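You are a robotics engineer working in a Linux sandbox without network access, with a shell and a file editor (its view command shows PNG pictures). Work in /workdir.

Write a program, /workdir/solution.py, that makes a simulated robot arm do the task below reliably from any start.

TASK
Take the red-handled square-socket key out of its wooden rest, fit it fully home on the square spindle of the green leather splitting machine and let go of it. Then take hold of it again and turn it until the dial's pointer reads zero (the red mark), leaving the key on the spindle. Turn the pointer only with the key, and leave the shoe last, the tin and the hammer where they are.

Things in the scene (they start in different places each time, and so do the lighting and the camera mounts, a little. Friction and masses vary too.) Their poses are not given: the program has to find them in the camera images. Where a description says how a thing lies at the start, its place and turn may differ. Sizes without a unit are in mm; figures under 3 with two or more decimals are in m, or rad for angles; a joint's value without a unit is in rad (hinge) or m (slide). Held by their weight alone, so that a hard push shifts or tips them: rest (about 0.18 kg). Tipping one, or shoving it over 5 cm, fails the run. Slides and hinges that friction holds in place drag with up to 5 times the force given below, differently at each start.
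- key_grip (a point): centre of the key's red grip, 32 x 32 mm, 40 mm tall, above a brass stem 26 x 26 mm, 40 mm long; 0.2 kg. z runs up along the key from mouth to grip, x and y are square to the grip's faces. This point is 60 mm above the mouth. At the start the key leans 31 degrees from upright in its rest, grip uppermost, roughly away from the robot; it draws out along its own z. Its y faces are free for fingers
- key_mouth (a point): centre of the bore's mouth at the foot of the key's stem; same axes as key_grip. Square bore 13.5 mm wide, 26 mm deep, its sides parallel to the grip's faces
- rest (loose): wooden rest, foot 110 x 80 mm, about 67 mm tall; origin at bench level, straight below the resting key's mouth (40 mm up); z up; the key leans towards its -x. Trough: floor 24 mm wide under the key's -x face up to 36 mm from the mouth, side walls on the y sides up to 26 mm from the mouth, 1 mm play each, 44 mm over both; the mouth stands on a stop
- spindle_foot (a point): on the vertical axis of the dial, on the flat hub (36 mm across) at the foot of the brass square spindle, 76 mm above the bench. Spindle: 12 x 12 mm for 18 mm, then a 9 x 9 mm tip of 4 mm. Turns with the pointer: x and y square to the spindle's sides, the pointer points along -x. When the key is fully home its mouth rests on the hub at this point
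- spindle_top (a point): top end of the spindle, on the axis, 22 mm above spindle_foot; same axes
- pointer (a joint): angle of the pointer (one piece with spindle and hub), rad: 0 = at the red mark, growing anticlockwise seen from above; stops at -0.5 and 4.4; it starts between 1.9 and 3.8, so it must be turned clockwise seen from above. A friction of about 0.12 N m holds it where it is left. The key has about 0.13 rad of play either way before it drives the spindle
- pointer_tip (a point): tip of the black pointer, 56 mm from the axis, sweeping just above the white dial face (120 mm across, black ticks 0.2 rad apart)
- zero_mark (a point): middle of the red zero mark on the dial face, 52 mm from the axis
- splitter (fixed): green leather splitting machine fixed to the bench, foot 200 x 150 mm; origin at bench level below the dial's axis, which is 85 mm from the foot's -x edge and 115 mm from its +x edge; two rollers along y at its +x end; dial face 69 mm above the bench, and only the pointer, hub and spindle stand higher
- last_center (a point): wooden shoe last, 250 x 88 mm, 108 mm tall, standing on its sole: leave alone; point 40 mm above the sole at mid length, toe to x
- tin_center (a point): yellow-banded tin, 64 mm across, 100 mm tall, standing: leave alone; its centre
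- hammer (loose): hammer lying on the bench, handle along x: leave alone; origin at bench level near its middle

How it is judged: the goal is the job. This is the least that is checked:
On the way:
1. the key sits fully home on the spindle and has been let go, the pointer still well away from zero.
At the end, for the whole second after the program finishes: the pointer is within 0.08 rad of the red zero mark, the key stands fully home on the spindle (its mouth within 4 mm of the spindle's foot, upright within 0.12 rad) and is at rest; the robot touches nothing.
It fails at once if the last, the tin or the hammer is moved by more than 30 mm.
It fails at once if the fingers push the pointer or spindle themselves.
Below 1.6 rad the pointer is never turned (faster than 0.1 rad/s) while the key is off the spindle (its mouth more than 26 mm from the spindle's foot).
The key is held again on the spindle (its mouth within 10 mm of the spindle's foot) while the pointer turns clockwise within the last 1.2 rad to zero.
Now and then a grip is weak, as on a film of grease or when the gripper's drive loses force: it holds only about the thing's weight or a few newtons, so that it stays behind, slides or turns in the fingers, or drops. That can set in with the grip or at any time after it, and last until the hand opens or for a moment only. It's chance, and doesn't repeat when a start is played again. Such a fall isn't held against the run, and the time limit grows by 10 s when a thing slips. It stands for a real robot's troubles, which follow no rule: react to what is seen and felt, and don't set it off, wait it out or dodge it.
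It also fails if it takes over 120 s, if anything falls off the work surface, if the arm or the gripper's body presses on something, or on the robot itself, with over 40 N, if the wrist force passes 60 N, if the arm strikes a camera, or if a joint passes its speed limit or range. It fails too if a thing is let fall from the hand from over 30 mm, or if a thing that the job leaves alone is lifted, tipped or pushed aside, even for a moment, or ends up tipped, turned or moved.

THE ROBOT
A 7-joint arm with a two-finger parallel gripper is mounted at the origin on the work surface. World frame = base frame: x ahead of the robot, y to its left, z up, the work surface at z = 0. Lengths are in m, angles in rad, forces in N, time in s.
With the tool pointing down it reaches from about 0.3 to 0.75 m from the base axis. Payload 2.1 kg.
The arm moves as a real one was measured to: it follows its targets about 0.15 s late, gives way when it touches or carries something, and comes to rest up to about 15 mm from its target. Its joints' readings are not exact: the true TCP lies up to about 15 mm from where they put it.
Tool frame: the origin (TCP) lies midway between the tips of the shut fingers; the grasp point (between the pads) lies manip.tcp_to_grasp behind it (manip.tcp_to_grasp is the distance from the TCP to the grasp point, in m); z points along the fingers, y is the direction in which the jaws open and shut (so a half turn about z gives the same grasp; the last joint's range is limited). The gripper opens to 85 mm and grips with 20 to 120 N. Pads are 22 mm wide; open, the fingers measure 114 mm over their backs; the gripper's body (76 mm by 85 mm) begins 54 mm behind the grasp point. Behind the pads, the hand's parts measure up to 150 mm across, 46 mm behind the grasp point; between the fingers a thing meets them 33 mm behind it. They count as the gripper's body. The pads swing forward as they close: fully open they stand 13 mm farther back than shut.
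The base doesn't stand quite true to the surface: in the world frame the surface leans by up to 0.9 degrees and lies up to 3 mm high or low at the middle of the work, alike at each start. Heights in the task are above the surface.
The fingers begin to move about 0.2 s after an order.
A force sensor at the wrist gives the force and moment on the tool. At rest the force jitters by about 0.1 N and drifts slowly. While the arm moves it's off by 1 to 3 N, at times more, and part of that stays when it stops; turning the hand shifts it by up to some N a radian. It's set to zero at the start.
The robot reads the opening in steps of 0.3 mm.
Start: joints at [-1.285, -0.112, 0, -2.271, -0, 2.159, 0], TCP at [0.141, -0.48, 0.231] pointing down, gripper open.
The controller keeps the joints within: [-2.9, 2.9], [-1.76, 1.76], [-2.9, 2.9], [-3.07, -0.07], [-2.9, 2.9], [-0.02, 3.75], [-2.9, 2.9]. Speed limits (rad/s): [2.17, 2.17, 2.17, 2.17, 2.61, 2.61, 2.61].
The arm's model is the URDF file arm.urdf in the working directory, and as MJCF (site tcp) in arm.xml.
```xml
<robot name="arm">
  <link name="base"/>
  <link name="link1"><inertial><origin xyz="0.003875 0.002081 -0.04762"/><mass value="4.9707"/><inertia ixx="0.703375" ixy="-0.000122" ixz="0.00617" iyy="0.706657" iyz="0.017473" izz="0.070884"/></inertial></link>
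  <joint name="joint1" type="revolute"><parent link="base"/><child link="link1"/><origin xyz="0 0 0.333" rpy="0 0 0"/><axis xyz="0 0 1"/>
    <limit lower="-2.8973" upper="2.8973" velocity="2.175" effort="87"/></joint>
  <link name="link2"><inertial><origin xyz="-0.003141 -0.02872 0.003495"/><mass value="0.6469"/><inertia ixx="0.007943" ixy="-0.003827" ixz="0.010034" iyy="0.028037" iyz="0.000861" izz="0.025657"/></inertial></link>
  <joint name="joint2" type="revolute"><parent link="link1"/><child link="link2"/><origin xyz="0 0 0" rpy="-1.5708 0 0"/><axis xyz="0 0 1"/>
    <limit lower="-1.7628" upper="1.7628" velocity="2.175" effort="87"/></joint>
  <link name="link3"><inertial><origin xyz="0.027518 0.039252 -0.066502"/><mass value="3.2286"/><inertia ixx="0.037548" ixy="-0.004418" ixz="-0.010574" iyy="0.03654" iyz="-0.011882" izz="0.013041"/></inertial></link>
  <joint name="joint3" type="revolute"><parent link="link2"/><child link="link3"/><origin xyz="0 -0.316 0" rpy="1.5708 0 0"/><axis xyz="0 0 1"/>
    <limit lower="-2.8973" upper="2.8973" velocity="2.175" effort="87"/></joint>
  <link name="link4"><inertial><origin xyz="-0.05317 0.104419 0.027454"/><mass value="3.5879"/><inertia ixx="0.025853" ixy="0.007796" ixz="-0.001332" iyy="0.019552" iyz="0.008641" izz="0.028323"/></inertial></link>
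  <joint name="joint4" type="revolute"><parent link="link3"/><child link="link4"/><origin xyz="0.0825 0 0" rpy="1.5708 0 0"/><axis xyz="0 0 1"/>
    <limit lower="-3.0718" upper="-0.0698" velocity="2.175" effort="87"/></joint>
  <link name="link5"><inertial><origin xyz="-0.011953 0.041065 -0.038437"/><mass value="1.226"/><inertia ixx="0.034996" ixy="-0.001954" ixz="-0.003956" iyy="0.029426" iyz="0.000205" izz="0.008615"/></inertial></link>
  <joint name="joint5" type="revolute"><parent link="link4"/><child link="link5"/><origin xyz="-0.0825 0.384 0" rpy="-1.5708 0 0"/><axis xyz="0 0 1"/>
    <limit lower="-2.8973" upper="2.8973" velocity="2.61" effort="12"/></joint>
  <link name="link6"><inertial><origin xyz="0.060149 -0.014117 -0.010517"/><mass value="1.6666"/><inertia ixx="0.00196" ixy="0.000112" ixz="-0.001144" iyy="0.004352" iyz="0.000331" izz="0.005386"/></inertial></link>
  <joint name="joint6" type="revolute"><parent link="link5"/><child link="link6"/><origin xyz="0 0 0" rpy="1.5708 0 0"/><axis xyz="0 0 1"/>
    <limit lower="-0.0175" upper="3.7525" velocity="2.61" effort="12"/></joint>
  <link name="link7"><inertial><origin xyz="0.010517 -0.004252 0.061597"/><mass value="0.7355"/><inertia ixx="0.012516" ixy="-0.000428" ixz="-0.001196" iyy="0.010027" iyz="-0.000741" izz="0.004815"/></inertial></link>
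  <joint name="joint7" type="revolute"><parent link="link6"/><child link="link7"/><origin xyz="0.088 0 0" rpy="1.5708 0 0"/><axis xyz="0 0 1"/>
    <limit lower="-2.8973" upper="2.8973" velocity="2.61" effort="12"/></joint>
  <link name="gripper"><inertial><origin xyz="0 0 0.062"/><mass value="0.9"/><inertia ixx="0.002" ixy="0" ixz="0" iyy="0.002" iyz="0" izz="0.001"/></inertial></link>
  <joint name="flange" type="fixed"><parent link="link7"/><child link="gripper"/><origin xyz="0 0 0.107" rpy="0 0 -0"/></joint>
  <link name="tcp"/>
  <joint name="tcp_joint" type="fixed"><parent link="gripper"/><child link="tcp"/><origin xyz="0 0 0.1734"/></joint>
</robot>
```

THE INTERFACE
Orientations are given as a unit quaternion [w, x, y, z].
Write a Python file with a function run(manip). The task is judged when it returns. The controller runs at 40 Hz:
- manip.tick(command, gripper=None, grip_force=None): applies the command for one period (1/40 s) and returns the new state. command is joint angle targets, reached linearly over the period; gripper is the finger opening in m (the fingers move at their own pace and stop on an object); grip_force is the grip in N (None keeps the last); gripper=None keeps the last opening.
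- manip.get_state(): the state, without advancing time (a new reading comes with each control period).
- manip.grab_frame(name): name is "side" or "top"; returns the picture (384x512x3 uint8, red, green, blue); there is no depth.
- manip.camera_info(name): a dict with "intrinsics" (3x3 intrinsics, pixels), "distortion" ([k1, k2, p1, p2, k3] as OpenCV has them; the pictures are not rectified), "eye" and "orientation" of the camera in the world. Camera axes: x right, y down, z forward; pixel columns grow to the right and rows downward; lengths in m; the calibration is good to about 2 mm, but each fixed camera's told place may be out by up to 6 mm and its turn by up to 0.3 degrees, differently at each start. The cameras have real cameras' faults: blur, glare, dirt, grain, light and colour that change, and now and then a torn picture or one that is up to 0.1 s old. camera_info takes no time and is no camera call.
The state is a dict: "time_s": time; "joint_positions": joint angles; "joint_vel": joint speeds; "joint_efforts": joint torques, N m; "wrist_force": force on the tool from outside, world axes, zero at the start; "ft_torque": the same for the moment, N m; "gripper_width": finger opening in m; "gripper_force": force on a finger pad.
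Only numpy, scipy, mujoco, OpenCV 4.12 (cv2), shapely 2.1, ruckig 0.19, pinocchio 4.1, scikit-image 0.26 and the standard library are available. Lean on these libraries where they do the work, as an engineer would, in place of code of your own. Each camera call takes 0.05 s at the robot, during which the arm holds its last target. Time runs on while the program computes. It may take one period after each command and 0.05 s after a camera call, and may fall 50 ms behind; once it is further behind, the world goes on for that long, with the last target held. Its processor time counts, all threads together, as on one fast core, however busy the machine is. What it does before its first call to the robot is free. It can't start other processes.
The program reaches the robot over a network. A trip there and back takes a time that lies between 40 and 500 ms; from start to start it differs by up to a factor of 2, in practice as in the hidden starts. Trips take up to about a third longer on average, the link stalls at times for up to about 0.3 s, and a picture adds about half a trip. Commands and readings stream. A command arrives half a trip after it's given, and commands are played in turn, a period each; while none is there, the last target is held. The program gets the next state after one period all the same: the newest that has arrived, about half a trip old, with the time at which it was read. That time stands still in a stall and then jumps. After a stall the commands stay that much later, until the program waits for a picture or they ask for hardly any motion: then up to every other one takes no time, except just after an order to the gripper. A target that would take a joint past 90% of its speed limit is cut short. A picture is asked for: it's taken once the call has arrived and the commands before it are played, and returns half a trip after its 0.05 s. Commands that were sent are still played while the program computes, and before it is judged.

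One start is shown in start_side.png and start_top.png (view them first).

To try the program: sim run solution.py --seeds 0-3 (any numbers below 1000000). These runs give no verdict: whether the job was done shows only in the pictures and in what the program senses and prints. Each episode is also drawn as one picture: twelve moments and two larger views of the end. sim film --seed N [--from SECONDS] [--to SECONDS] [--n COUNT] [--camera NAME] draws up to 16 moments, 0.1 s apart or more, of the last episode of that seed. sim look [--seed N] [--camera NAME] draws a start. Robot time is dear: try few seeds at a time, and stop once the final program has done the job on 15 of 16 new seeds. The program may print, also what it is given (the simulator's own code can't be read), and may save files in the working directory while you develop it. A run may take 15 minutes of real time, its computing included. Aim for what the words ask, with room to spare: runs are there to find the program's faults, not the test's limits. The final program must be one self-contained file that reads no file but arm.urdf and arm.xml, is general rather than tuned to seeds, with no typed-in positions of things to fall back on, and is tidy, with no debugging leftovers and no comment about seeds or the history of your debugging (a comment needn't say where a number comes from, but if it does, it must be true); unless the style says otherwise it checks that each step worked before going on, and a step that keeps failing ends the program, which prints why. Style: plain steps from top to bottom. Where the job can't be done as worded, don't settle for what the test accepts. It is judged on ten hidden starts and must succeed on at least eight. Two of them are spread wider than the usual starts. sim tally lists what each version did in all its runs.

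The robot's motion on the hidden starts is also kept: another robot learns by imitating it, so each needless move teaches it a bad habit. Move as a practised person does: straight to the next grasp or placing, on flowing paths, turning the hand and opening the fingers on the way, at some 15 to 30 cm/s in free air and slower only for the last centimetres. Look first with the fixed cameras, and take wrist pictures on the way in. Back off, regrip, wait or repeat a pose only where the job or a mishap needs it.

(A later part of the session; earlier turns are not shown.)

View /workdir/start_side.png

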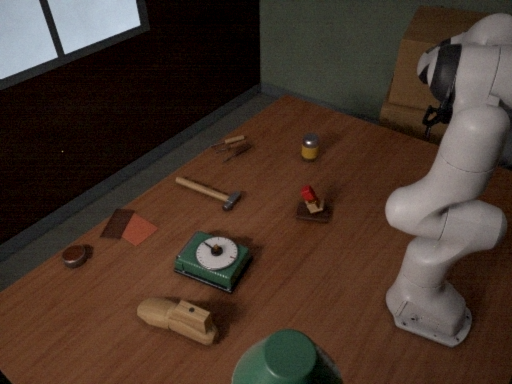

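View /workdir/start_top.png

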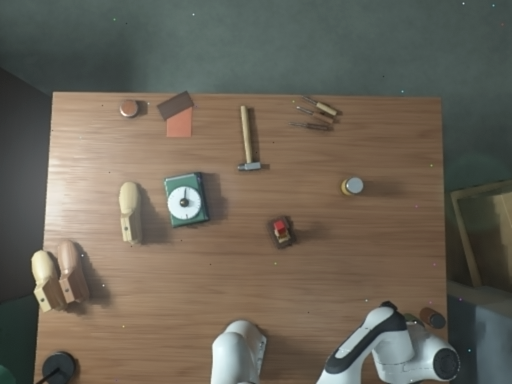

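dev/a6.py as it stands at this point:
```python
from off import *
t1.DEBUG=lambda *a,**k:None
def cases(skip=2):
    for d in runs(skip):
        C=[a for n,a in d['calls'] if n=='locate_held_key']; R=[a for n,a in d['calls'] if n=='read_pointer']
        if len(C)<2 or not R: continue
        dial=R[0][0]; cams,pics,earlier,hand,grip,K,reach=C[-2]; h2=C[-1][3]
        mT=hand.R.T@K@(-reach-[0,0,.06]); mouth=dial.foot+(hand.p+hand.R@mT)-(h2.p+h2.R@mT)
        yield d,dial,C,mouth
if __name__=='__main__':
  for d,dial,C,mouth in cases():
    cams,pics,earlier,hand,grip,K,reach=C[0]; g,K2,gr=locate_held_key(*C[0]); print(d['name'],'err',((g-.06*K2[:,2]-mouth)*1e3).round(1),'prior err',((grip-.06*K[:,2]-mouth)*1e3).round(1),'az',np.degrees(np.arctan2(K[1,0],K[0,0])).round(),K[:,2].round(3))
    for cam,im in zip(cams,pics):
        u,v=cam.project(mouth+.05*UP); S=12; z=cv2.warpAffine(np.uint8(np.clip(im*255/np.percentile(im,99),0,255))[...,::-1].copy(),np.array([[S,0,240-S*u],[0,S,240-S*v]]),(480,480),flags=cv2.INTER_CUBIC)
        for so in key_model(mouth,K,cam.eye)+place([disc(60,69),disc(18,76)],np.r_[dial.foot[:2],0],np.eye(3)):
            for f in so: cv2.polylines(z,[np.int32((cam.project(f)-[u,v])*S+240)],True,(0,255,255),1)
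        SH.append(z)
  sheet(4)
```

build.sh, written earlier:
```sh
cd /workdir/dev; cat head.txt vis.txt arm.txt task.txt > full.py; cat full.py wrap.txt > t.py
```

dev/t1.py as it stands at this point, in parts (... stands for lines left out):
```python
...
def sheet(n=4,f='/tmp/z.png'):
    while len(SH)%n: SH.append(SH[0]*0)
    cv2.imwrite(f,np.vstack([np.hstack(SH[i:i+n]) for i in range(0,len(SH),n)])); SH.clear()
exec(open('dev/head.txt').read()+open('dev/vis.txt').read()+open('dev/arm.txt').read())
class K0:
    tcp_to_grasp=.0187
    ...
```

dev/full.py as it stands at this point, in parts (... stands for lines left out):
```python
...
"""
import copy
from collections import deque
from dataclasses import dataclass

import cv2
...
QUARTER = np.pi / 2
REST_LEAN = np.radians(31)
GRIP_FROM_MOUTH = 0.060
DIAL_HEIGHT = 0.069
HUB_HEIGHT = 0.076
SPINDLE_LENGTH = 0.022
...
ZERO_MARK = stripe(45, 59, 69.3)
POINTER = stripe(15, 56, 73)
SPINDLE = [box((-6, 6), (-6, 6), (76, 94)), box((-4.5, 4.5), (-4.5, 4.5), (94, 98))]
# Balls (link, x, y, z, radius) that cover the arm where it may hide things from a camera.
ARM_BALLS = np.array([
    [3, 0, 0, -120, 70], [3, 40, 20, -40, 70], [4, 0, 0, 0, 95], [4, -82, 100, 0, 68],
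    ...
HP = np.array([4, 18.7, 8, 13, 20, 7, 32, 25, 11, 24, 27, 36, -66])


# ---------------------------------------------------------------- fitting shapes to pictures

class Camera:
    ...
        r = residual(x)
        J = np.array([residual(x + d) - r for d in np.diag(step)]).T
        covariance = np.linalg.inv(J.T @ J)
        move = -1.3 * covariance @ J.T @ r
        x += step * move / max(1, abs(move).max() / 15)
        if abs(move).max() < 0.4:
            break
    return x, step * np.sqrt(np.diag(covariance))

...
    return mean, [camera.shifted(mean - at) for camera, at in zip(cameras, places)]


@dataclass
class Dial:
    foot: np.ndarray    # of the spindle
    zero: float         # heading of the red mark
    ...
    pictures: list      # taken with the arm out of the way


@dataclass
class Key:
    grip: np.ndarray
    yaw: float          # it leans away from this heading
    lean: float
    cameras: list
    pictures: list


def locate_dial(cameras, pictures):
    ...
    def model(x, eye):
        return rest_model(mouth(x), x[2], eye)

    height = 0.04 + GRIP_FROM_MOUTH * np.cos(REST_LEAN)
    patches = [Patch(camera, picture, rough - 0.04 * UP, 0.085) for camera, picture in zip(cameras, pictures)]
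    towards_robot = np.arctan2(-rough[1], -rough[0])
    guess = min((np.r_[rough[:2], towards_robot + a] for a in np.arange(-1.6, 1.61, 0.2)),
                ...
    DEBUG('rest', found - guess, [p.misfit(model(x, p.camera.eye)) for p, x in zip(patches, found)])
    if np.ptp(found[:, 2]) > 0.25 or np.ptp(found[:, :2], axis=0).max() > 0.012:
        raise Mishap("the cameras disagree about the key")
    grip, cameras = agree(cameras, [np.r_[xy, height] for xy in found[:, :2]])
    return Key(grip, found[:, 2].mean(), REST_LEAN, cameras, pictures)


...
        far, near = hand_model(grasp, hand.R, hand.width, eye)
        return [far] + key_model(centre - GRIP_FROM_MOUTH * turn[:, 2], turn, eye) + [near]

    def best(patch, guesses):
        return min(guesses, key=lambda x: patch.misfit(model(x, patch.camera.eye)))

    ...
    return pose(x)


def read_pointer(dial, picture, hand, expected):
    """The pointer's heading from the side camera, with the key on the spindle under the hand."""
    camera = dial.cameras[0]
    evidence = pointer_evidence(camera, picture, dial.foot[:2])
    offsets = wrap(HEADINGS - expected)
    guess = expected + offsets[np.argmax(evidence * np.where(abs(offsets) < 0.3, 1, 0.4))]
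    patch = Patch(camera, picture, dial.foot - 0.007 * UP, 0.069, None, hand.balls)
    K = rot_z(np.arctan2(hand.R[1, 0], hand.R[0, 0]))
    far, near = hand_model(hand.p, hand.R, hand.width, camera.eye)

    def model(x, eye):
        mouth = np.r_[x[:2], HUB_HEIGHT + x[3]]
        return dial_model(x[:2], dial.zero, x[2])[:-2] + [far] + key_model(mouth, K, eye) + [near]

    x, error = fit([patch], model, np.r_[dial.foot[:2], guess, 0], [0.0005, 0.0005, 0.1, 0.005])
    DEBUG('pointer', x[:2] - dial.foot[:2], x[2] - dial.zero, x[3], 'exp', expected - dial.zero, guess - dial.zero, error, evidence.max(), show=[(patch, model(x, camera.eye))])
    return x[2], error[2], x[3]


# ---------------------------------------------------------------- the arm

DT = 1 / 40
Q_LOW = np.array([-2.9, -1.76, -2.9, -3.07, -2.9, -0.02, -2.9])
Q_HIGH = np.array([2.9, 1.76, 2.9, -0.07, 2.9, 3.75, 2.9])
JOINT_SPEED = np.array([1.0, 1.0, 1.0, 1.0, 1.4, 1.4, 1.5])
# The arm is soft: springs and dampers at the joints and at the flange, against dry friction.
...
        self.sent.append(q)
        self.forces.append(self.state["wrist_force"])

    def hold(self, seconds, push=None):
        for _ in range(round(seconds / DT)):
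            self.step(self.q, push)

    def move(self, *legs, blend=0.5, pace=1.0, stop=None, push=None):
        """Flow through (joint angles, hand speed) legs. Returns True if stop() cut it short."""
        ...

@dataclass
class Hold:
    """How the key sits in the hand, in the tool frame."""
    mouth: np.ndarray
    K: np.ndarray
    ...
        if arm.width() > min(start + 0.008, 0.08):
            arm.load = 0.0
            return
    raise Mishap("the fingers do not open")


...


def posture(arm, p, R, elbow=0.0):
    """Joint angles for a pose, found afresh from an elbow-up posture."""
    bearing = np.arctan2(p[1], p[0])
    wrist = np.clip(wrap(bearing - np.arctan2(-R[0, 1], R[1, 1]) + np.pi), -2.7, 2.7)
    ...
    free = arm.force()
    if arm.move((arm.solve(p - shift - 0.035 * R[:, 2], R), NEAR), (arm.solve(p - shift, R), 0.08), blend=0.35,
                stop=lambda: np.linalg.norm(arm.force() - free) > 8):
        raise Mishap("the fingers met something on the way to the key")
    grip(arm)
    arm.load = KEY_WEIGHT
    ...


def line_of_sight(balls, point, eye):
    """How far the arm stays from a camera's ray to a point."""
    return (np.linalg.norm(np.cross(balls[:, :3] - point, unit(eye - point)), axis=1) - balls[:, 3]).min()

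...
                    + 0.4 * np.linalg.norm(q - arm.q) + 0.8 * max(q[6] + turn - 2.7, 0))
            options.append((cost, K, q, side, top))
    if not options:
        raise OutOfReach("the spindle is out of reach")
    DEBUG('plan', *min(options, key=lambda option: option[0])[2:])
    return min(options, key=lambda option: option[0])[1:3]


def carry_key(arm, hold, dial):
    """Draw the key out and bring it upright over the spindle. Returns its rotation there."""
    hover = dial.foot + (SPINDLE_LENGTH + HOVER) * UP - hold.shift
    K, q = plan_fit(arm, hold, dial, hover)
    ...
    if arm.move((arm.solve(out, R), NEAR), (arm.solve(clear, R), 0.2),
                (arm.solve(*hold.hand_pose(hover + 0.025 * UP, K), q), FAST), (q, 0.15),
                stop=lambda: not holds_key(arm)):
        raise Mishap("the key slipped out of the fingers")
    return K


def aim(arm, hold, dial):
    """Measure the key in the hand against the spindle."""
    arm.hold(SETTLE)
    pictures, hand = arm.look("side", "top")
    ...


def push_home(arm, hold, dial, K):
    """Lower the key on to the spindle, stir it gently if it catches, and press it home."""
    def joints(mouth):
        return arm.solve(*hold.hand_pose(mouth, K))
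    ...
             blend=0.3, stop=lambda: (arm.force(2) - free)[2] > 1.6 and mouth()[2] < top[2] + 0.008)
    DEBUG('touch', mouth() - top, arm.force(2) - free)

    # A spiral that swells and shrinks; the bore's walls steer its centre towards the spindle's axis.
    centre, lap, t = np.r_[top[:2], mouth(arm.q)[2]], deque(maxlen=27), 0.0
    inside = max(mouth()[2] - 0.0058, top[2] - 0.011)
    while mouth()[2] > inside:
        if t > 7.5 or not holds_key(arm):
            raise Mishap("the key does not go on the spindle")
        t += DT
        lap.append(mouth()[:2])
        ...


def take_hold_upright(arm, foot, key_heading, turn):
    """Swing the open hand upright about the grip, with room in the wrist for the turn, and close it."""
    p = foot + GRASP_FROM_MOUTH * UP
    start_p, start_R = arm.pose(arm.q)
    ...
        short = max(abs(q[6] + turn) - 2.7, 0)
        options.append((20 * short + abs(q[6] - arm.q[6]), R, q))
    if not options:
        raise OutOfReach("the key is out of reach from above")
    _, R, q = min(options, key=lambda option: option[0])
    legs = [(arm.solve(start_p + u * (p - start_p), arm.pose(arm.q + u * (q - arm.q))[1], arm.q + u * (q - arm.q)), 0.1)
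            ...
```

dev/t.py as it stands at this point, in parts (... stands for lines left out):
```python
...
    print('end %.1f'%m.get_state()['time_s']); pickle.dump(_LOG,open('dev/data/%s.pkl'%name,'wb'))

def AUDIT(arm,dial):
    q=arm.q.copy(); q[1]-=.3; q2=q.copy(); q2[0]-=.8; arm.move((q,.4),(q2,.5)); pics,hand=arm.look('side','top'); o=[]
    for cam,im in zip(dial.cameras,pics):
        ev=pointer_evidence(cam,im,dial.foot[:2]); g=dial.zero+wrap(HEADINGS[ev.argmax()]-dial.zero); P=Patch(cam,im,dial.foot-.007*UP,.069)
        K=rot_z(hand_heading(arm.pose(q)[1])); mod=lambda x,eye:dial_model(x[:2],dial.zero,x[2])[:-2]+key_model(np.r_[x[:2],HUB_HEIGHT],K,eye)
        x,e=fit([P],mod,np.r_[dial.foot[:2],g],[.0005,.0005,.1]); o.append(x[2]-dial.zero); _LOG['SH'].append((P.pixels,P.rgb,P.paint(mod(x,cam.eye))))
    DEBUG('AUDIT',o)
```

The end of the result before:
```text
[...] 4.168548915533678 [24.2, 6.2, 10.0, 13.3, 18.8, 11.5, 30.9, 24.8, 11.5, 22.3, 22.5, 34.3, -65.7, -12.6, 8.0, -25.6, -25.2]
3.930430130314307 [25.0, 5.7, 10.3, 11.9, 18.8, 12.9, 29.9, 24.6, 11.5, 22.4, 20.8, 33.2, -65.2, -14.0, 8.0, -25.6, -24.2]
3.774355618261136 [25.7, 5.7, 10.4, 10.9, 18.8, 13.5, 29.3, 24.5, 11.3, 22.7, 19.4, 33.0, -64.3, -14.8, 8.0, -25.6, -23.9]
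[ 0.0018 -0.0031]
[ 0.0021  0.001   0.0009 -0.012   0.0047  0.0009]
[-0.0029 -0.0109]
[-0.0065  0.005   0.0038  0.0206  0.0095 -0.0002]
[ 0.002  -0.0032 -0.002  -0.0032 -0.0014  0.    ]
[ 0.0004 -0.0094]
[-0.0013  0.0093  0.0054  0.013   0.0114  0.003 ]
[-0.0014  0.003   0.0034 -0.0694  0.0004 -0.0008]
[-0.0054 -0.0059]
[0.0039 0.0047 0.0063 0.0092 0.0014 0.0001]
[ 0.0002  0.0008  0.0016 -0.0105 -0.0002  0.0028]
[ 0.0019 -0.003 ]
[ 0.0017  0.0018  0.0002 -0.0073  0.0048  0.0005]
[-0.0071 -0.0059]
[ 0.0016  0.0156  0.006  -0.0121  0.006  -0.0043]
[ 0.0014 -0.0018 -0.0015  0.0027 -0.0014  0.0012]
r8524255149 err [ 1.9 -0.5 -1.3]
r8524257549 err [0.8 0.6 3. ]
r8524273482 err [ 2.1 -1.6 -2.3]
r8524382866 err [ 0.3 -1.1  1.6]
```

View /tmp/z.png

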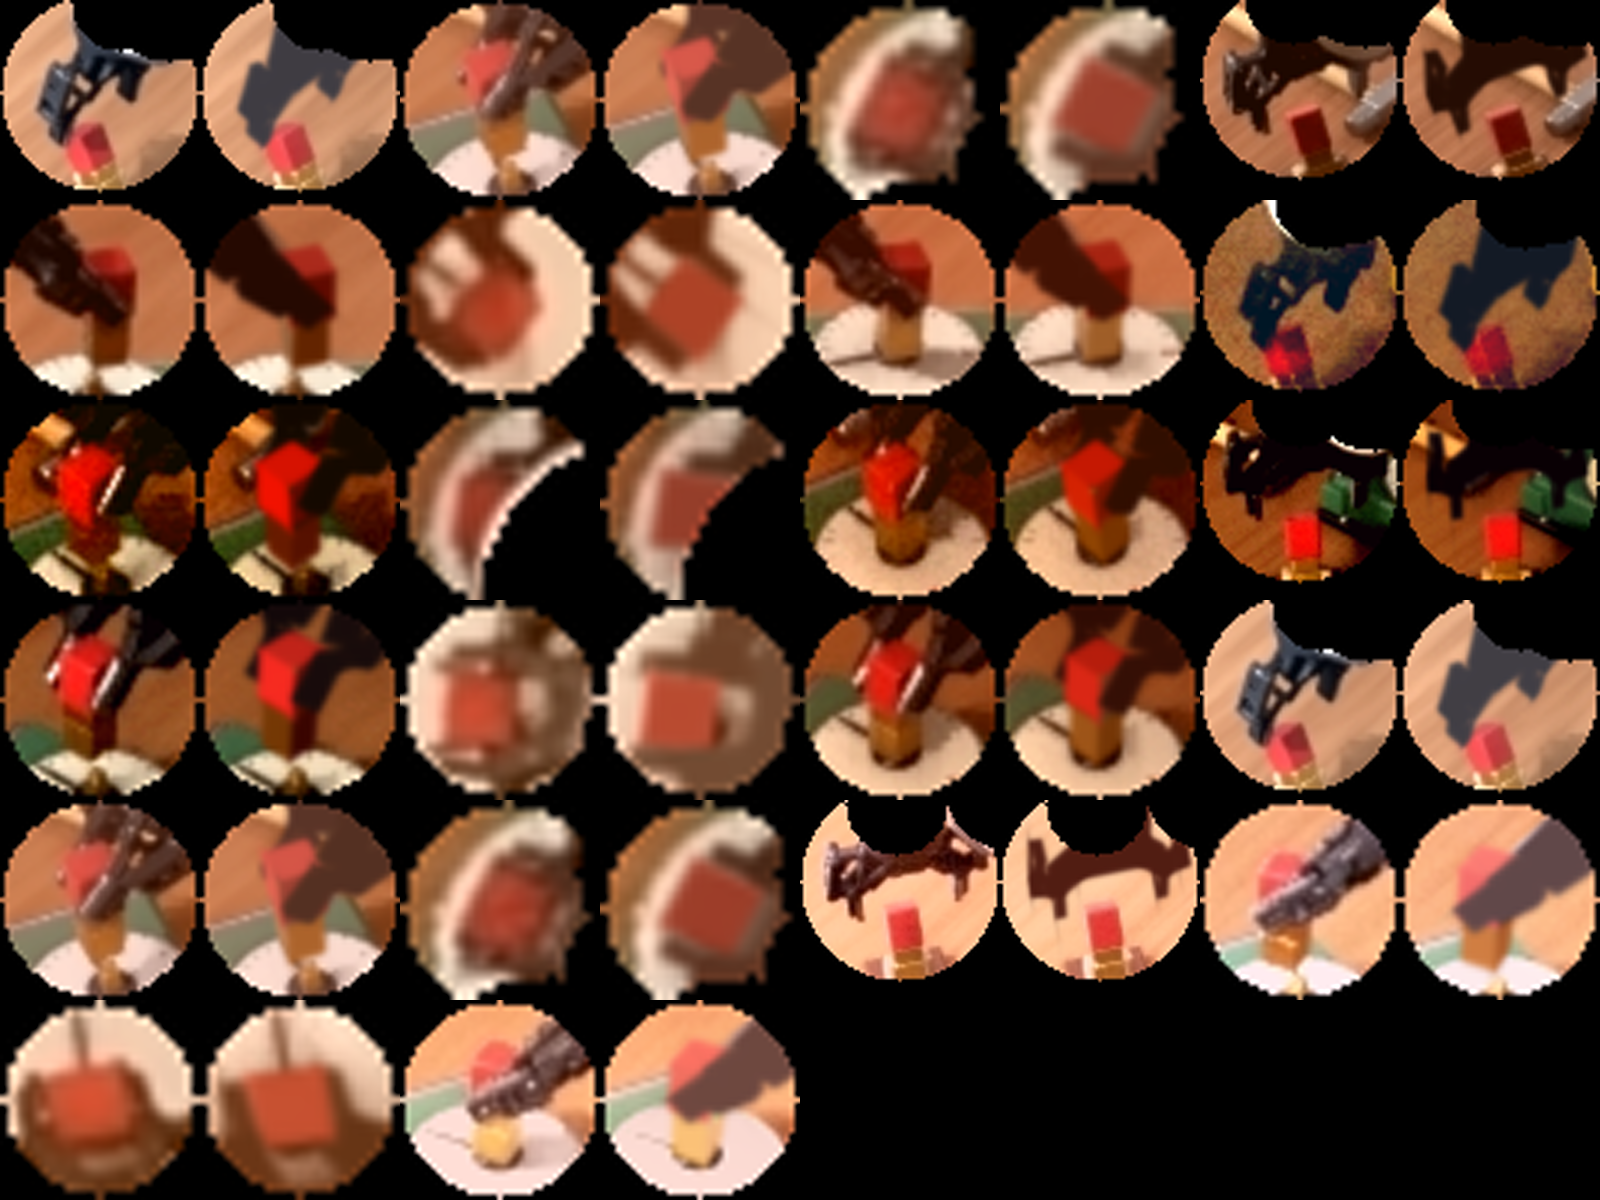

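```bash
cd /workdir; python - <<'E'
s=open('dev/vis.txt').read()
a=s.index("    finger = [link((y + HP[2]"); b=s.index("# ---------------------------------------------------------------- fitting")
s=s[:a]+'''    finger = [link((y + 5.2, z - 19), (y + 5.2, z + 18.7), 10.4, 22),
              link((y + 26, z - 32), (y + 6, z - 15), 11, 19),
              link((12.7, -82.5), (y + 8, z - 26), 13.5, 29),
              link(knuckle, (y + 24.5, z - 24), 11, 23)]
    sides = [R @ rot_z(np.pi), R] if (eye - p) @ R[:, 1] > 0 else [R, R @ rot_z(np.pi)]
    return place(finger, p, sides[0]), place(finger + [PALM], p, sides[1])


'''+s[b:]
s=s.replace("# Balls (link","PALM = box((-19, 19), (-33, 33), (-150, -64))\n# Balls (link")
s=s.replace("""        move = -1.3 * covariance @ J.T @ r
        x += step * move / max(1, abs(move).max() / 15)
        if abs(move).max() < 0.4:
""","""        move = -covariance @ J.T @ r
        move = min((k * move / max(1, abs(move).max() / 8) for k in (1, 2, 4)),
                   key=lambda m: np.sum(residual(x + step * m) ** 2))
        x += step * move
        if abs(move).max() < 0.5:
""")
s=s.replace("""    yaw: float          # it leans away from this heading
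    lean: float
    cameras: list
    pictures: list
""","""    K: np.ndarray       # rotation: z from the mouth to the grip
    resting: bool
    cameras: list
    pictures: list
""").replace("Key(grip, found[:, 2].mean(), REST_LEAN, cameras, pictures)","Key(grip, rot_z(found[:, 2].mean()) @ rot_y(-REST_LEAN), True, cameras, pictures)")
s=s.replace("    height = 0.04 + GRIP_FROM_MOUTH * np.cos(REST_LEAN)\n","").replace("np.r_[xy, height] for","np.r_[xy, RESTING_GRIP_HEIGHT] for")
s=s.replace('''@dataclass
class Hand:''','''def locate_fallen_key(cameras, pictures, earlier, rough):
    """The key in any attitude: lying, standing or propped against something."""
    patches = [Patch(*view, rough, 0.08, before) for *view, before in zip(cameras, pictures, earlier)]

    def pose(x, K):
        return rough + x[:3], Rotation.from_rotvec(x[3:]).as_matrix() @ K

    def model(x, K, eye):
        grip, K = pose(x, K)
        return key_model(grip - GRIP_FROM_MOUTH * K[:, 2], K, eye)

    def misfit(x, K):
        return sum(p.misfit(model(x, K, p.camera.eye)) for p in patches)

    attitudes = [rot_z(yaw) @ rot_y(-lean) for lean in np.radians([0, 45, 90, 125, 180])
                 for yaw in np.arange(0, 2 * np.pi if 0 < lean < np.pi else QUARTER, 0.26)]
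    likely = sorted(attitudes, key=lambda K: misfit(np.zeros(6), K))[:4]
    fits = [(fit(patches, lambda x, eye: model(x, K, eye), np.zeros(6), [0.008] * 3 + [0.1] * 3)[0], K)
            for K in likely]
    x, K = min(fits, key=lambda found: misfit(*found))
    DEBUG('fallen', *pose(x, K), misfit(x, K), show=[(p, model(x, K, p.camera.eye)) for p in patches])
    return Key(*pose(x, K), False, cameras, pictures)


@dataclass
class Hand:''')
a=s.index("    def best(patch, guesses)"); b=s.index("def read_pointer")
s=s[:a]+'''    def misfit(x, patch):
        return patch.misfit(model(x, patch.camera.eye))

    def stem_is_brass(x):
        """Tells the stem from a shadow on the dial."""
        centre, turn, _ = pose(x)
        points = centre - np.outer(np.linspace(0.04, 0.056, 5), turn[:, 2])
        colour = np.median(cameras[0].sample(pictures[0], points[None])[0], axis=0) + 1
        return colour[2] < 0.7 * colour[0]

    # First the side camera alone, which tells all but the distance along its ray.
    balls = hand.balls + np.r_[grip - hand.p, 0.003]
    side = Patch(cameras[0], pictures[0], grip - 0.015 * K[:, 2], 0.066, earlier[0], balls)
    offsets = np.mgrid[-2:3, -2:3].reshape(2, -1).T * 0.007 @ across_ray(side.camera, grip)
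    x = min(np.pad(offsets, ((0, 0), (0, 3))), key=lambda x: misfit(x, side))
    x = fit([side], model, x, [0.006, 0.006, 0.006, 0.021, 0.005, 0.005], rounds=3)[0]

    # The key may have slipped in the fingers.
    slips = [x + np.r_[K @ [dx, 0, dz], swing, -dx, -dz] for swing in np.arange(-0.8, 0.81, 0.2)
             for dx, dz in [(0, 0), (0, -0.012), (0, 0.012), (-0.012, 0), (0.012, 0)]]
    slip = min(filter(stem_is_brass, slips), key=lambda x: misfit(x, side), default=x)
    if not np.allclose(slip, x):
        slip = fit([side], model, slip, [0.006, 0.006, 0.006, 0.1, 0.005, 0.005], rounds=5)[0]
    DEBUG('slip?', slip - x, misfit(slip, side) / misfit(x, side), stem_is_brass(x))
    slipped = misfit(slip, side) < 0.85 * misfit(x, side)
    x = slip if slipped else x * [1, 1, 1, 0, 1, 1]

    ray = np.r_[unit(grip - side.camera.eye), 0, 0, 0]
    x -= ray * (x[2] + x[5]) / ray[2]
    patches = [side]
    if len(pictures) > 1:
        top = Patch(cameras[1], pictures[1], grip + x[:3] + 0.015 * K[:, 2], 0.042, earlier[1], balls)
        x = min(x + np.outer(np.arange(-0.012, 0.018, 0.003), ray), key=lambda x: misfit(x, top))
        patches.append(top)
    x, error = fit(patches, model, x, [0.004, 0.004, 0.004, 0.1 if slipped else 0.021, 0.004, 0.004], rounds=5)
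    DEBUG('held', x, [misfit(x, p) for p in patches], side.misfit([]), [p.size for p in patches], show=[(p, model(x, p.camera.eye)) for p in patches])
    if misfit(x, side) > 0.75 * side.misfit([]):
        raise Mishap("the key is not to be seen in the hand")
    return pose(x)


'''+s[b:]
a=s.index("def read_pointer")
s=s[:a]+'''def read_pointer(dial, picture, hand, expected):
    """The pointer's heading from the side camera, and how far the key stands above the hub."""
    camera = dial.cameras[0]
    evidence = pointer_evidence(camera, picture, dial.foot[:2])
    offsets = wrap(HEADINGS - expected)
    best = np.argmax(evidence * np.where(abs(offsets) < 0.4, 1, 0.4))
    patch = Patch(camera, picture, dial.foot - 0.007 * UP, 0.069, None, hand.balls)
    K = rot_z(heading(hand.R))
    far, near = hand_model(hand.p, hand.R, hand.width, camera.eye)

    def model(x, eye):
        key = key_model(np.r_[x[:2], HUB_HEIGHT + x[3]], K, eye)
        return dial_model(x[:2], dial.zero, x[2]) + [far] + key + [near]

    guess = min((np.r_[dial.foot[:2], expected + offsets[best], lift] for lift in np.arange(0, 0.025, 0.006)),
                key=lambda x: patch.misfit(model(x, camera.eye)))
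    x, error = fit([patch], model, guess, [0.0005, 0.0005, 0.1, 0.005])
    DEBUG('pointer', x[:2] - dial.foot[:2], x[2] - dial.zero, x[3], 'exp', expected - dial.zero, guess[2] - dial.zero, error, evidence[best], patch.misfit(model(x, camera.eye)), show=[(patch, model(x, camera.eye))])
    if evidence[best] < 0.02 or error[2] > 0.06 or np.linalg.norm(x[:2] - dial.foot[:2]) > 0.002:
        raise Mishap("the pointer cannot be read")
    return x[2], x[3]


'''
open('dev/vis.txt','w').write(s)
s=open('dev/head.txt').read()
s=s.replace("DIAL_HEIGHT =","RESTING_GRIP_HEIGHT = 0.04 + GRIP_FROM_MOUTH * np.cos(REST_LEAN)\nDIAL_HEIGHT =").replace("def unit(","def heading(R):\n    return np.arctan2(R[1, 0], R[0, 0])\n\n\ndef unit(")
open('dev/head.txt','w').write(s)
s=open('dev/arm.txt').read()
s=s.replace('''    def hold(self, seconds, push=None):
        for _ in range(round(seconds / DT)):
            self.step(self.q, push)
''','''    def hold(self, seconds, push=None, until=None):
        for _ in range(round(seconds / DT)):
            self.step(self.q, push)
            if until and until():
                return
''')
open('dev/arm.txt','w').write(s)
E
cat > dev/task.txt <<'E'


# ---------------------------------------------------------------- the steps

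FAST, NEAR, SLOW = 0.28, 0.10, 0.016        # hand speeds, m/s
YIELD = np.zeros(3)                         # a push of nothing: the hand gives way to what it touches
SETTLE = 0.2                                # s for the arm to come to rest before a picture
OPEN = 0.085
GRIP_FORCE = 80
GRASP_FROM_MOUTH = 0.062
HOVER = 0.022                               # of the key's mouth over the spindle, for the look
CLUTTER_HEIGHT = 0.115                      # the last and the tin stay below this
TOLERANCE = 0.03                            # of the pointer, rad


@dataclass
class Hold:
    """How the key sits in the hand, in the tool frame."""
    mouth: np.ndarray
    K: np.ndarray
    shift: np.ndarray       # where the cameras see the hand, less where the joint readings put it

    def hand_pose(self, mouth, K):
        R = K @ self.K.T
        return mouth - R @ self.mouth, R

    def key_pose(self, p, R):
        return p + R @ self.mouth, R @ self.K

    def reach(self):
        """From the grip's centre to the grasp point, in the key's frame."""
        return -self.K.T @ self.mouth - GRIP_FROM_MOUTH * UP


def attempt(step, *arguments):
    """Try a step up to three times."""
    for _ in range(2):
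        try:
            return step(*arguments)
        except Mishap as why:
            print(f"{step.__name__} again: {why}")
    return step(*arguments)


def holds_key(arm):
    return 0.024 < arm.width() < 0.036


def holds_firmly(arm):
    return holds_key(arm) and arm.state["gripper_force"] > 15


def grip(arm):
    arm.fingers = dict(gripper=0.0, grip_force=GRIP_FORCE)
    arm.hold(2.0, YIELD, until=lambda: holds_firmly(arm) or arm.width() < 0.02)
    if not holds_firmly(arm):
        width = arm.width()
        release(arm)
        raise Mishap(f"no firm grip, with the fingers {1000 * width:.0f} mm apart")


def release(arm):
    wide = min(max(arm.width(), 0.036) + 0.006, 0.08)
    arm.fingers = dict(gripper=OPEN)
    arm.hold(2.0, YIELD, until=lambda: arm.width() > wide)
    arm.load = 0.0
    if arm.width() <= wide:
        raise Mishap("the fingers do not open")


def lift(arm, height):
    p, R = arm.pose(arm.q)
    arm.move((arm.solve(p + height * UP, R), 0.18))


def posture(arm, p, R, elbow=0.0):
    """Joint angles for a pose, found afresh from an elbow-up posture."""
    bearing = np.arctan2(p[1], p[0])
    wrist = np.clip(wrap(bearing - np.arctan2(R[0, 1], -R[1, 1])), -2.7, 2.7)
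    return arm.solve(p, R, [bearing - elbow, 0.3, elbow, -2.0, 0.0, 2.3, wrist])


def survey(arm):
    """Find the dial, its pointer and the key, with the arm still out of the way."""
    cameras = [Camera(arm.manip.camera_info(name)) for name in ("side", "top")]
    pictures, _ = arm.look("side", "top")
    dial = locate_dial(cameras, pictures)
    rough = find_grip(dial.cameras, pictures, [RESTING_GRIP_HEIGHT])
    return dial, locate_resting_key(dial.cameras, pictures, rough)


def clearance(points, dial, rest):
    """The least distance from the points to the bench, the machine and the key's rest."""
    machine, stand = (dial.foot * [1, 1, 0], dial.zero + np.pi), (rest.grip * [1, 1, 0], heading(rest.K))
    blocks = [(machine, (-85, -75, 0), (115, 75, 67)), (machine, (-57, -57, 0), (57, 57, 77)),
              (machine, (-10, -10, 0), (10, 10, 100)),
              (stand, (-32, -40, 0), (78, 40, 12)), (stand, (0, -22, 0), (55, 22, 67))]
    gaps = [points[:, 2].min() + 0.002]
    for (origin, yaw), low, high in blocks:
        local = 1000 * (points - origin) @ rot_z(yaw)
        gaps.append(np.maximum(low - local, local - high).max(axis=1).min() / 1000)
    return min(gaps)


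def plan_grasp(arm, key, dial, rest):
    """The hand comes at the grip aslant, so that both cameras will see the key over the spindle."""
    options = []
    for quarter, slant, flip, rise in product([0] if key.resting else range(4), np.radians([40, 55, 70]),
                                              [0, np.pi], [0] if key.resting else [0, 0.005, 0.01]):
        K = key.K @ rot_z(quarter * QUARTER)
        R = K @ rot_y(slant + np.pi) @ rot_z(flip)
        p = key.grip + (GRASP_FROM_MOUTH - GRIP_FROM_MOUTH) * K[:, 2] - rise * R[:, 2]
        tilt = np.arccos(np.clip(-R[2, 2], -1, 1))
        if tilt > 0.75:
            continue
        try:
            q = posture(arm, p, R)
        except OutOfReach:
            continue
        cost = slant + 0.5 * tilt + 40 * rise + 0.15 * abs(q[6]) + 0.3 * (flip > 0) + 2 * abs(R[2, 1])
        if not key.resting:
            faces = np.concatenate([solid for width in (0.032, 0.06) for half in hand_model(p, R, width, p)
                                    for solid in half])
            gap = clearance(np.vstack([faces.reshape(-1, 3), faces.mean(axis=1)]), dial, rest)
            if gap < 0.001:
                continue
            cost += 100 * max(0.005 - gap, 0)
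        options.append((cost, K, p, R, q))
    if not options:
        raise OutOfReach("the key lies where the fingers cannot get at it")
    return min(options, key=lambda option: option[0])[1:]


def measure_shift(arm, key):
    (picture,), hand = arm.look("side")
    return locate_hand(key.cameras[0], picture, key.pictures[0], hand, hand.p) - hand.p


def pick_key(arm, key, dial, rest):
    """Go over the key, see where the hand really is, go down and grip."""
    K, p, R, q = plan_grasp(arm, key, dial, rest)
    above = p - 0.055 * R[:, 2]
    arm.fingers = dict(gripper=OPEN if key.resting else 0.06)
    arm.move((arm.solve(np.r_[above[:2], max(above[2] + 0.03, 0.17)], R, q), FAST), (arm.solve(above, R, q), FAST))
    arm.hold(SETTLE)
    shift = attempt(measure_shift, arm, key)
    free = arm.force()
    if arm.move((arm.solve(p - shift - 0.035 * R[:, 2], R), NEAR), (arm.solve(p - shift, R), 0.08 if key.resting else 0.04),
                blend=0.35, stop=lambda: np.linalg.norm(arm.force() - free) > 8):
        raise Mishap("the fingers met something on the way to the key")
    attempt(grip, arm)
    arm.load = KEY_WEIGHT
    mouth = key.grip - GRIP_FROM_MOUTH * K[:, 2] - shift
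    return Hold(R.T @ (mouth - arm.measured()[0]) * [1, 0, 1], R.T @ K, shift)


def line_of_sight(balls, point, eye):
    """How far the arm stays from a camera's ray to a point."""
    return (np.linalg.norm(np.cross(balls[:, :3] - point, unit(eye - point)), axis=1) - balls[:, 3]).min()


def plan_fit(arm, hold, dial):
    """Of the four ways the key fits, the one that is near, leaves the cameras a view and the wrist room."""
    mouth = dial.foot + (SPINDLE_LENGTH + HOVER) * UP - hold.shift
    turn = dial.pointer - dial.zero + KEY_PLAY
    options = []
    for quarter, elbow in product(range(4), [-0.5, 0.0, 0.5]):
        K = rot_z(dial.pointer + quarter * QUARTER)
        try:
            q = posture(arm, *hold.hand_pose(mouth, K), elbow)
            home = arm.solve(*hold.hand_pose(mouth - 0.06 * UP, K), q)
        except OutOfReach:
            continue
        balls = arm.balls(q)
        side = line_of_sight(balls, mouth + 0.04 * UP, dial.cameras[0].eye)
        top = line_of_sight(balls, mouth + 0.08 * UP, dial.cameras[1].eye)
        low = max(CLUTTER_HEIGHT + 0.06 - (balls[:, 2] - balls[:, 3]).min(), 0)
        cramped = sum(np.maximum(0.3 - np.minimum(a - Q_LOW, Q_HIGH - a), 0).sum() for a in (q, home))
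        cost = (100 * max(0.06 - side, 0) + 80 * max(0.03 - top, 0) + 200 * low + 4 * cramped + 0.6 * abs(elbow)
                + 0.4 * np.linalg.norm(q - arm.q) + 0.8 * max(q[6] + turn - 2.7, 0) + 10 * abs(home - q).max() ** 2)
        options.append((cost, K, q, side, top))
    if not options:
        raise OutOfReach("the spindle is out of reach")
    DEBUG('plan', *min(options, key=lambda option: option[0])[2:])
    return min(options, key=lambda option: option[0])[1:3]


def carry_key(arm, hold, dial):
    """Draw the key out and bring it upright over the spindle. Returns its rotation there."""
    K, q = plan_fit(arm, hold, dial)
    p, R = arm.pose(arm.q)
    axis = hold.key_pose(p, R)[1][:, 2]
    out = p + 0.04 * unit(axis[2] * axis + 0.5 * UP)
    clear = np.r_[out[:2], max(out[2], CLUTTER_HEIGHT + 0.07)]
    end, end_R = arm.pose(q)
    q_clear, q_over = arm.solve(clear, R), arm.solve(end + 0.02 * UP, end_R, q)
    midway, midway_R = arm.pose((q_clear + q_over) / 2)
    q_midway = arm.solve(np.r_[midway[:2], end[2] + 0.02], midway_R, (q_clear + q_over) / 2)
    if arm.move((arm.solve(out, R), NEAR), (q_clear, 0.2), (q_midway, FAST), (q_over, FAST), (q, 0.15),
                stop=lambda: not holds_key(arm)):
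        raise Mishap("the key slipped out of the fingers")
    return K


def aim(arm, hold, dial):
    """Measure the key in the hand against the spindle."""
    pictures, hand = arm.look("side", "top")
    mouth, K = hold.key_pose(hand.p + hold.shift, hand.R)
    centre, K, grasp = locate_held_key(dial.cameras, pictures, dial.pictures, hand,
                                       mouth + GRIP_FROM_MOUTH * K[:, 2], K, hold.reach())
    return Hold(hand.R.T @ (centre - GRIP_FROM_MOUTH * K[:, 2] - grasp), hand.R.T @ K, grasp - hand.p)


def has_slipped(before, after):
    swing = Rotation.from_matrix(after.K.T @ before.K).magnitude()
    return swing > 0.15 or np.linalg.norm(after.reach() - before.reach()) > 0.015


def regrip_on_dial(arm, hold, dial, K):
    """Stand the key on the dial's face, opposite the pointer, and take a fresh grip on it."""
    spot = dial.foot - 0.042 * rot_z(dial.pointer)[:, 0] + (DIAL_HEIGHT - HUB_HEIGHT) * UP - hold.shift
    arm.move(*[(arm.solve(*hold.hand_pose(spot + height * UP, K)), NEAR) for height in (0.05, 0.014)], pace=0.5)
    free = arm.force()
    arm.move((arm.solve(*hold.hand_pose(spot - 0.006 * UP, K)), SLOW), blend=0.3,
             stop=lambda: (arm.force(2) - free)[2] > 1.6)
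    release(arm)
    R = K @ rot_y(np.radians(40) + np.pi)
    R = max(R, R @ rot_z(np.pi), key=lambda R: R[:, 1] @ arm.pose(arm.q)[1][:, 1])
    swing_about_grip(arm, arm.solve(spot + GRASP_FROM_MOUTH * UP, R))
    attempt(grip, arm)
    arm.load = KEY_WEIGHT
    return Hold(-GRASP_FROM_MOUTH * R[2], R.T @ K, hold.shift)


def push_home(arm, hold, dial, K):
    """Lower the key on to the spindle, stir it gently if it catches, and press it home."""
    def joints(mouth):
        return arm.solve(*hold.hand_pose(mouth, K))

    def mouth():
        return hold.key_pose(*arm.measured())[0]

    foot = dial.foot - hold.shift
    top = foot + SPINDLE_LENGTH * UP
    free = arm.force(8)
    arm.move((joints(top + 0.012 * UP), 0.04), (joints(top - 0.008 * UP), SLOW), (joints(foot), 0.025), blend=0.3,
             stop=lambda: (arm.force(2) - free)[2] > 1.6 and mouth()[2] < top[2] + 0.008)
    DEBUG('touch', mouth() - top, arm.force(2) - free)

    # A spiral that swells and shrinks; the bore's walls steer its centre towards the spindle's axis.
    inside = max(mouth()[2] - 0.0058, top[2] - 0.011)
    centre, lap, t = hold.key_pose(*arm.pose(arm.q))[0], deque(maxlen=27), 0.0
    while mouth()[2] > inside:
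        if t > 7.5 or not holds_firmly(arm):
            raise Mishap("the key does not go on the spindle")
        t += DT
        lap.append(mouth()[:2])
        centre[2] += 0.15 * (mouth()[2] - centre[2])
        if len(lap) == lap.maxlen:
            centre[:2] += DT * ((np.max(lap, 0) + np.min(lap, 0)) / 2 - centre[:2])
        radius = (0.0036 + 0.0003 * t) * (1 - abs(1 - 2 * (t / 3.1 % 1)))
        outwards, onwards, _ = rot_z(2 * np.pi * t / (lap.maxlen * DT)).T
        arm.step(joints(centre + radius * outwards), push=min(t / 0.3, 1) * onwards - 3.5 * UP)
    DEBUG('in', t, mouth() - top)

    arm.move((joints(np.r_[mouth()[:2], foot[2] - 0.004]), 0.03), blend=0.3, push=-3.5 * UP)
    arm.hold(SETTLE, push=-3.5 * UP)


def check_home(arm, hold, dial):
    """See that the key is home. Returns the spindle's foot as the joint readings have it."""
    pictures, hand = arm.look("side")
    K = hold.key_pose(hand.p, hand.R)[1]
    centre, K, grasp = locate_held_key(dial.cameras, pictures, dial.pictures, hand,
                                       dial.foot + GRIP_FROM_MOUTH * K[:, 2], K, hold.reach())
    miss = across_ray(dial.cameras[0], dial.foot) @ (centre - GRIP_FROM_MOUTH * K[:, 2] - dial.foot)
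    DEBUG('truth', hold.key_pose(hand.p, hand.R)[0] - dial.foot + hold.shift, hold.shift, hold.reach(), miss, K[:, 2], arm.force())
    if np.linalg.norm(miss) > 0.006 or K[2, 2] < np.cos(0.2):
        raise Mishap("the key is not home")
    return hand.p + centre - grasp - GRIP_FROM_MOUTH * UP


def fit_key(arm, hold, dial):
    """Bring the held key home on the spindle. Returns the spindle's foot as the joint readings have it."""
    K = carry_key(arm, hold, dial)
    for _ in range(4):
        arm.hold(SETTLE)
        before, hold = hold, attempt(aim, arm, hold, dial)
        if has_slipped(before, hold) or not holds_firmly(arm):
            print("the key is loose in the fingers: taking a fresh grip")
            hold = regrip_on_dial(arm, hold, dial, K)
        else:
            try:
                push_home(arm, hold, dial, K)
                return check_home(arm, hold, dial)
            except Mishap as why:
                print(f"fitting again: {why}")
        hover = dial.foot + (SPINDLE_LENGTH + HOVER) * UP - hold.shift
        mouth = hold.key_pose(*arm.measured())[0]
        arm.move(*[(arm.solve(*hold.hand_pose(np.r_[xy[:2], hover[2]], K)), 0.08) for xy in (mouth, hover)])
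        if not holds_key(arm):
            raise Mishap("the key slipped out of the fingers")
    raise Mishap("the key keeps missing the spindle")


def swing_about_grip(arm, q):
    """Go to q with the grasp point on a straight line, so that the open fingers stay clear of the key."""
    start, end = arm.pose(arm.q)[0], arm.pose(q)[0]
    legs = []
    for u in np.linspace(0, 1, 7)[1:]:
        between = arm.q + u * (q - arm.q)
        legs.append((arm.solve(start + u * (end - start), arm.pose(between)[1], between), NEAR))
    arm.move(*legs, pace=0.8)


def find_key_again(arm, dial, rest):
    """Take the empty hand out of the cameras' way and see where the key has got to."""
    arm.load, arm.fingers = 0.0, dict(gripper=0.06)
    p, R = arm.pose(arm.q)
    bearing = min(np.arctan2(p[1], p[0]), 0) - 0.6
    aside = posture(arm, rot_z(bearing) @ [0.38, 0, 0.28], rot_z(bearing) @ rot_y(np.pi) @ rot_z(np.pi))
    if arm.width() < 0.036:
        arm.hold(0.4)
    arm.move((arm.solve(np.r_[p[:2], max(p[2], 0.21)], R), 0.15), (aside, FAST))
    pictures, _ = arm.look("side", "top")
    rough = find_grip(dial.cameras, pictures, np.arange(0.012, 0.17, 0.008))
    DEBUG('rough', rough)
    if np.linalg.norm(rough - rest.grip) < 0.022:
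        return locate_resting_key(dial.cameras, pictures, rough)
    return locate_fallen_key(dial.cameras, pictures, dial.pictures, rough)


def seat_key(arm, dial, rest):
    """Get the key home on the spindle and let go of it. Returns the spindle's foot and the key's heading."""
    key = rest
    for tries_left in (3, 2, 1, 0):
        try:
            foot = fit_key(arm, pick_key(arm, key, dial, rest), dial)
            release(arm)
            return foot
        except Mishap as why:
            if holds_key(arm) or not tries_left:
                raise
            print(f"looking for the key again: {why}")
            key = attempt(find_key_again, arm, dial, rest)


def take_hold_upright(arm, foot, key_heading, turn):
    """Swing the open hand upright about the grip, with room in the wrist for the turn, and close it."""
    options = []
    for quarter in range(4):
        R = rot_z(key_heading + quarter * QUARTER) @ rot_y(np.pi)
        try:
            q = posture(arm, foot + GRASP_FROM_MOUTH * UP, R, arm.q[2])
        except OutOfReach:
            continue
        options.append((20 * max(abs(q[6] - turn) - 2.7, 0) + abs(q[6] - arm.q[6]), q))
    if not options:
        raise OutOfReach("the key is out of reach from above")
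    swing_about_grip(arm, min(options, key=lambda option: option[0])[1])
    attempt(grip, arm)


def look_at_pointer(arm, dial, foot, expected):
    (picture,), hand = arm.look("side")
    hand.p += dial.foot - foot
    return read_pointer(dial, picture, hand, expected)


def turn_to_zero(arm, dial, foot, pointer):
    """Take hold of the key, turn it until the pointer is seen at the red mark, and let go."""
    holding, driving = False, 0
    for _ in range(8):
        stroke = dial.zero - pointer
        sense = np.sign(stroke)
        # The hand leads the pointer by the key's play and by the give of the grip.
        lead = sense * (KEY_PLAY + 0.045 + 0.02 * abs(stroke))
        if not holding:
            take_hold_upright(arm, foot, pointer, stroke + lead)
            holding, driving = True, 0
        turn = stroke if sense == driving else stroke + lead - wrap(heading(arm.pose(arm.q)[1]) - pointer, QUARTER)
        start, q, free = arm.q[6], arm.q.copy(), arm.force()
        q[6] = np.clip(start - turn, -2.8, 2.8)
        cut_short = arm.move((q, NEAR), push=-2 * UP, pace=0.85,
                             stop=lambda: not holds_key(arm) or np.linalg.norm(arm.force() - free) > 30)
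        driving = sense
        DEBUG('turn', cut_short, turn)
        if cut_short or abs(start - turn) > 2.8:
            done = start - (arm.state["joint_positions"][6] if cut_short else q[6])
            pointer += sense * max(sense * (done - turn + stroke), 0)
            print("the turn stopped short: taking a fresh grip")
            release(arm)
            holding = False
            continue
        arm.hold(SETTLE, push=-2 * UP)
        pointer, _ = attempt(look_at_pointer, arm, dial, foot, dial.zero)
        if abs(pointer - dial.zero) < TOLERANCE:
            release(arm)
            return pointer
        if not holds_firmly(arm):
            release(arm)
            holding = False
    raise Mishap("the pointer will not come to zero")


def run(manip):
    arm = Arm(manip)
    try:
        dial, key = attempt(survey, arm)
        foot = seat_key(arm, dial, key)
        pointer = turn_to_zero(arm, dial, foot, dial.pointer)
        lift(arm, 0.07)
        pointer, height = attempt(look_at_pointer, arm, dial, foot, pointer)
        print(f"Done: the pointer reads {pointer - dial.zero:+.3f} rad, the key is {1000 * height:.1f} mm off the hub.")
        AUDIT(arm, dial)
    except Mishap as why:
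        print(f"Giving up: {why}.")
E
sed -i 's/^from dataclasses import dataclass/from dataclasses import dataclass\nfrom itertools import product/' dev/head.txt
sed -i 's/hand_heading(arm.pose(q)\[1\])/heading(R0)/; s/    q=arm.q.copy(); q\[1\]-=.3/    R0=arm.pose(arm.q)[1]; q=arm.q.copy(); q[1]-=.3/' dev/wrap.txt
cat > dev/a8.py <<'E'
from a6 import *
t1.DEBUG=lambda n,*a,show=():n in sys.argv and print('    ',n,*[x if isinstance(x,str) else np.round(np.array(x,float),4).tolist() for x in a])
E=[]
for d,dial,C,mouth in cases():
    t=time.time(); g,K2,gr=locate_held_key(*C[-2]); t=time.time()-t; e=(g-.06*K2[:,2]-mouth)*1e3; E.append(e)
    g3,K3,gr3=locate_held_key(*C[-1]); miss=across_ray(dial.cameras[0],dial.foot)@(g3-.06*K3[:,2]-dial.foot)
    print(d['name'],'err',e.round(1),'reach',((gr-g)@K2*1e3).round(1),((gr3-g3)@K3*1e3).round(1),'miss',(miss*1e3).round(1),'t%.2f'%t)
print(np.mean(E,0).round(2),np.std(E,0).round(2))
E
sh dev/build.sh; OMP_NUM_THREADS=1 python dev/a8.py 'slip?' held
```

```text
     slip? [0.0, 0.0, 0.0, -0.0, 0.0, 0.0] 1.0 1.0
     held [-0.0013, 0.0096, 0.0056, 0.0103, 0.0112, 0.0029] [0.1309, 0.6554] 0.4909 [1517.0, 258.0]
     slip? [-0.0099, 0.0092, 0.0019, -0.6342, -0.0036, 0.0154] 1.0539 1.0
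     held [-0.001, 0.0019, 0.0035, -0.0273, -0.0004, -0.0021] [0.105] 0.2697 [1517.0]
r8524255149 err [ 1.8 -0.5 -1.2] reach [9.7 0.  6.5] [10.1 -0.   2.2] miss [-1.3  1.3] t0.52
     slip? [-0.0013, 0.005, 0.0018, -0.0628, 0.0029, 0.0004] 0.9538 1.0
     held [0.0044, 0.0042, 0.0057, 0.0067, 0.0016, 0.0] [0.2077, 0.1136] 0.4106 [1257.0, 441.0]
     slip? [-0.0034, 0.0108, 0.0048, -0.1617, 0.0043, 0.0016] 0.9755 1.0
     held [0.0014, -0.0009, -0.0001, -0.0094, -0.0003, 0.0027] [0.1439] 0.2532 [1257.0]
r8524257549 err [ 1.2 -0.   2.4] reach [1.4 0.  3. ] [2.3 0.  4.6] miss [-0.2  1.2] t0.66
     slip? [0.0, 0.0, 0.0, -0.0, 0.0, 0.0] 1.0 1.0
     held [0.0017, 0.0019, 0.0003, -0.008, 0.0046, 0.0004] [0.0996, 0.134] 0.3444 [1517.0, 344.0]
     slip? [0.0015, 0.0004, -0.0012, -0.1075, 0.0009, 0.0002] 1.0054 1.0
     held [0.0023, -0.001, -0.0019, -0.0152, -0.0006, 0.0] [0.1273] 0.2481 [1517.0]
r8524273482 err [ 2.1 -1.6 -2.2] reach [3.7 0.  3.7] [4.6 0.  3.6] miss [-0.3  0.5] t0.46
     slip? [0.0, 0.0, 0.0, -0.0, 0.0, 0.0] 1.0 1.0
     held [0.0015, 0.0158, 0.0061, -0.0126, 0.0056, -0.0042] [0.1483, 0.0622] 0.7625 [1257.0, 441.0]
     slip? [0.0, 0.0, 0.0, -0.0, 0.0, 0.0] 1.0 1.0
     held [0.0022, -0.0032, -0.0028, 0.0027, -0.0025, 0.0005] [0.1436] 0.542 [1129.0]
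r8524382866 err [ 0.2 -1.   1.7] reach [ 4.8 -0.  -2. ] [ 6.6 -0.   3. ] miss [0.3 0.5] t0.42
[ 1.32 -0.78  0.15] [0.72 0.58 1.91]
```

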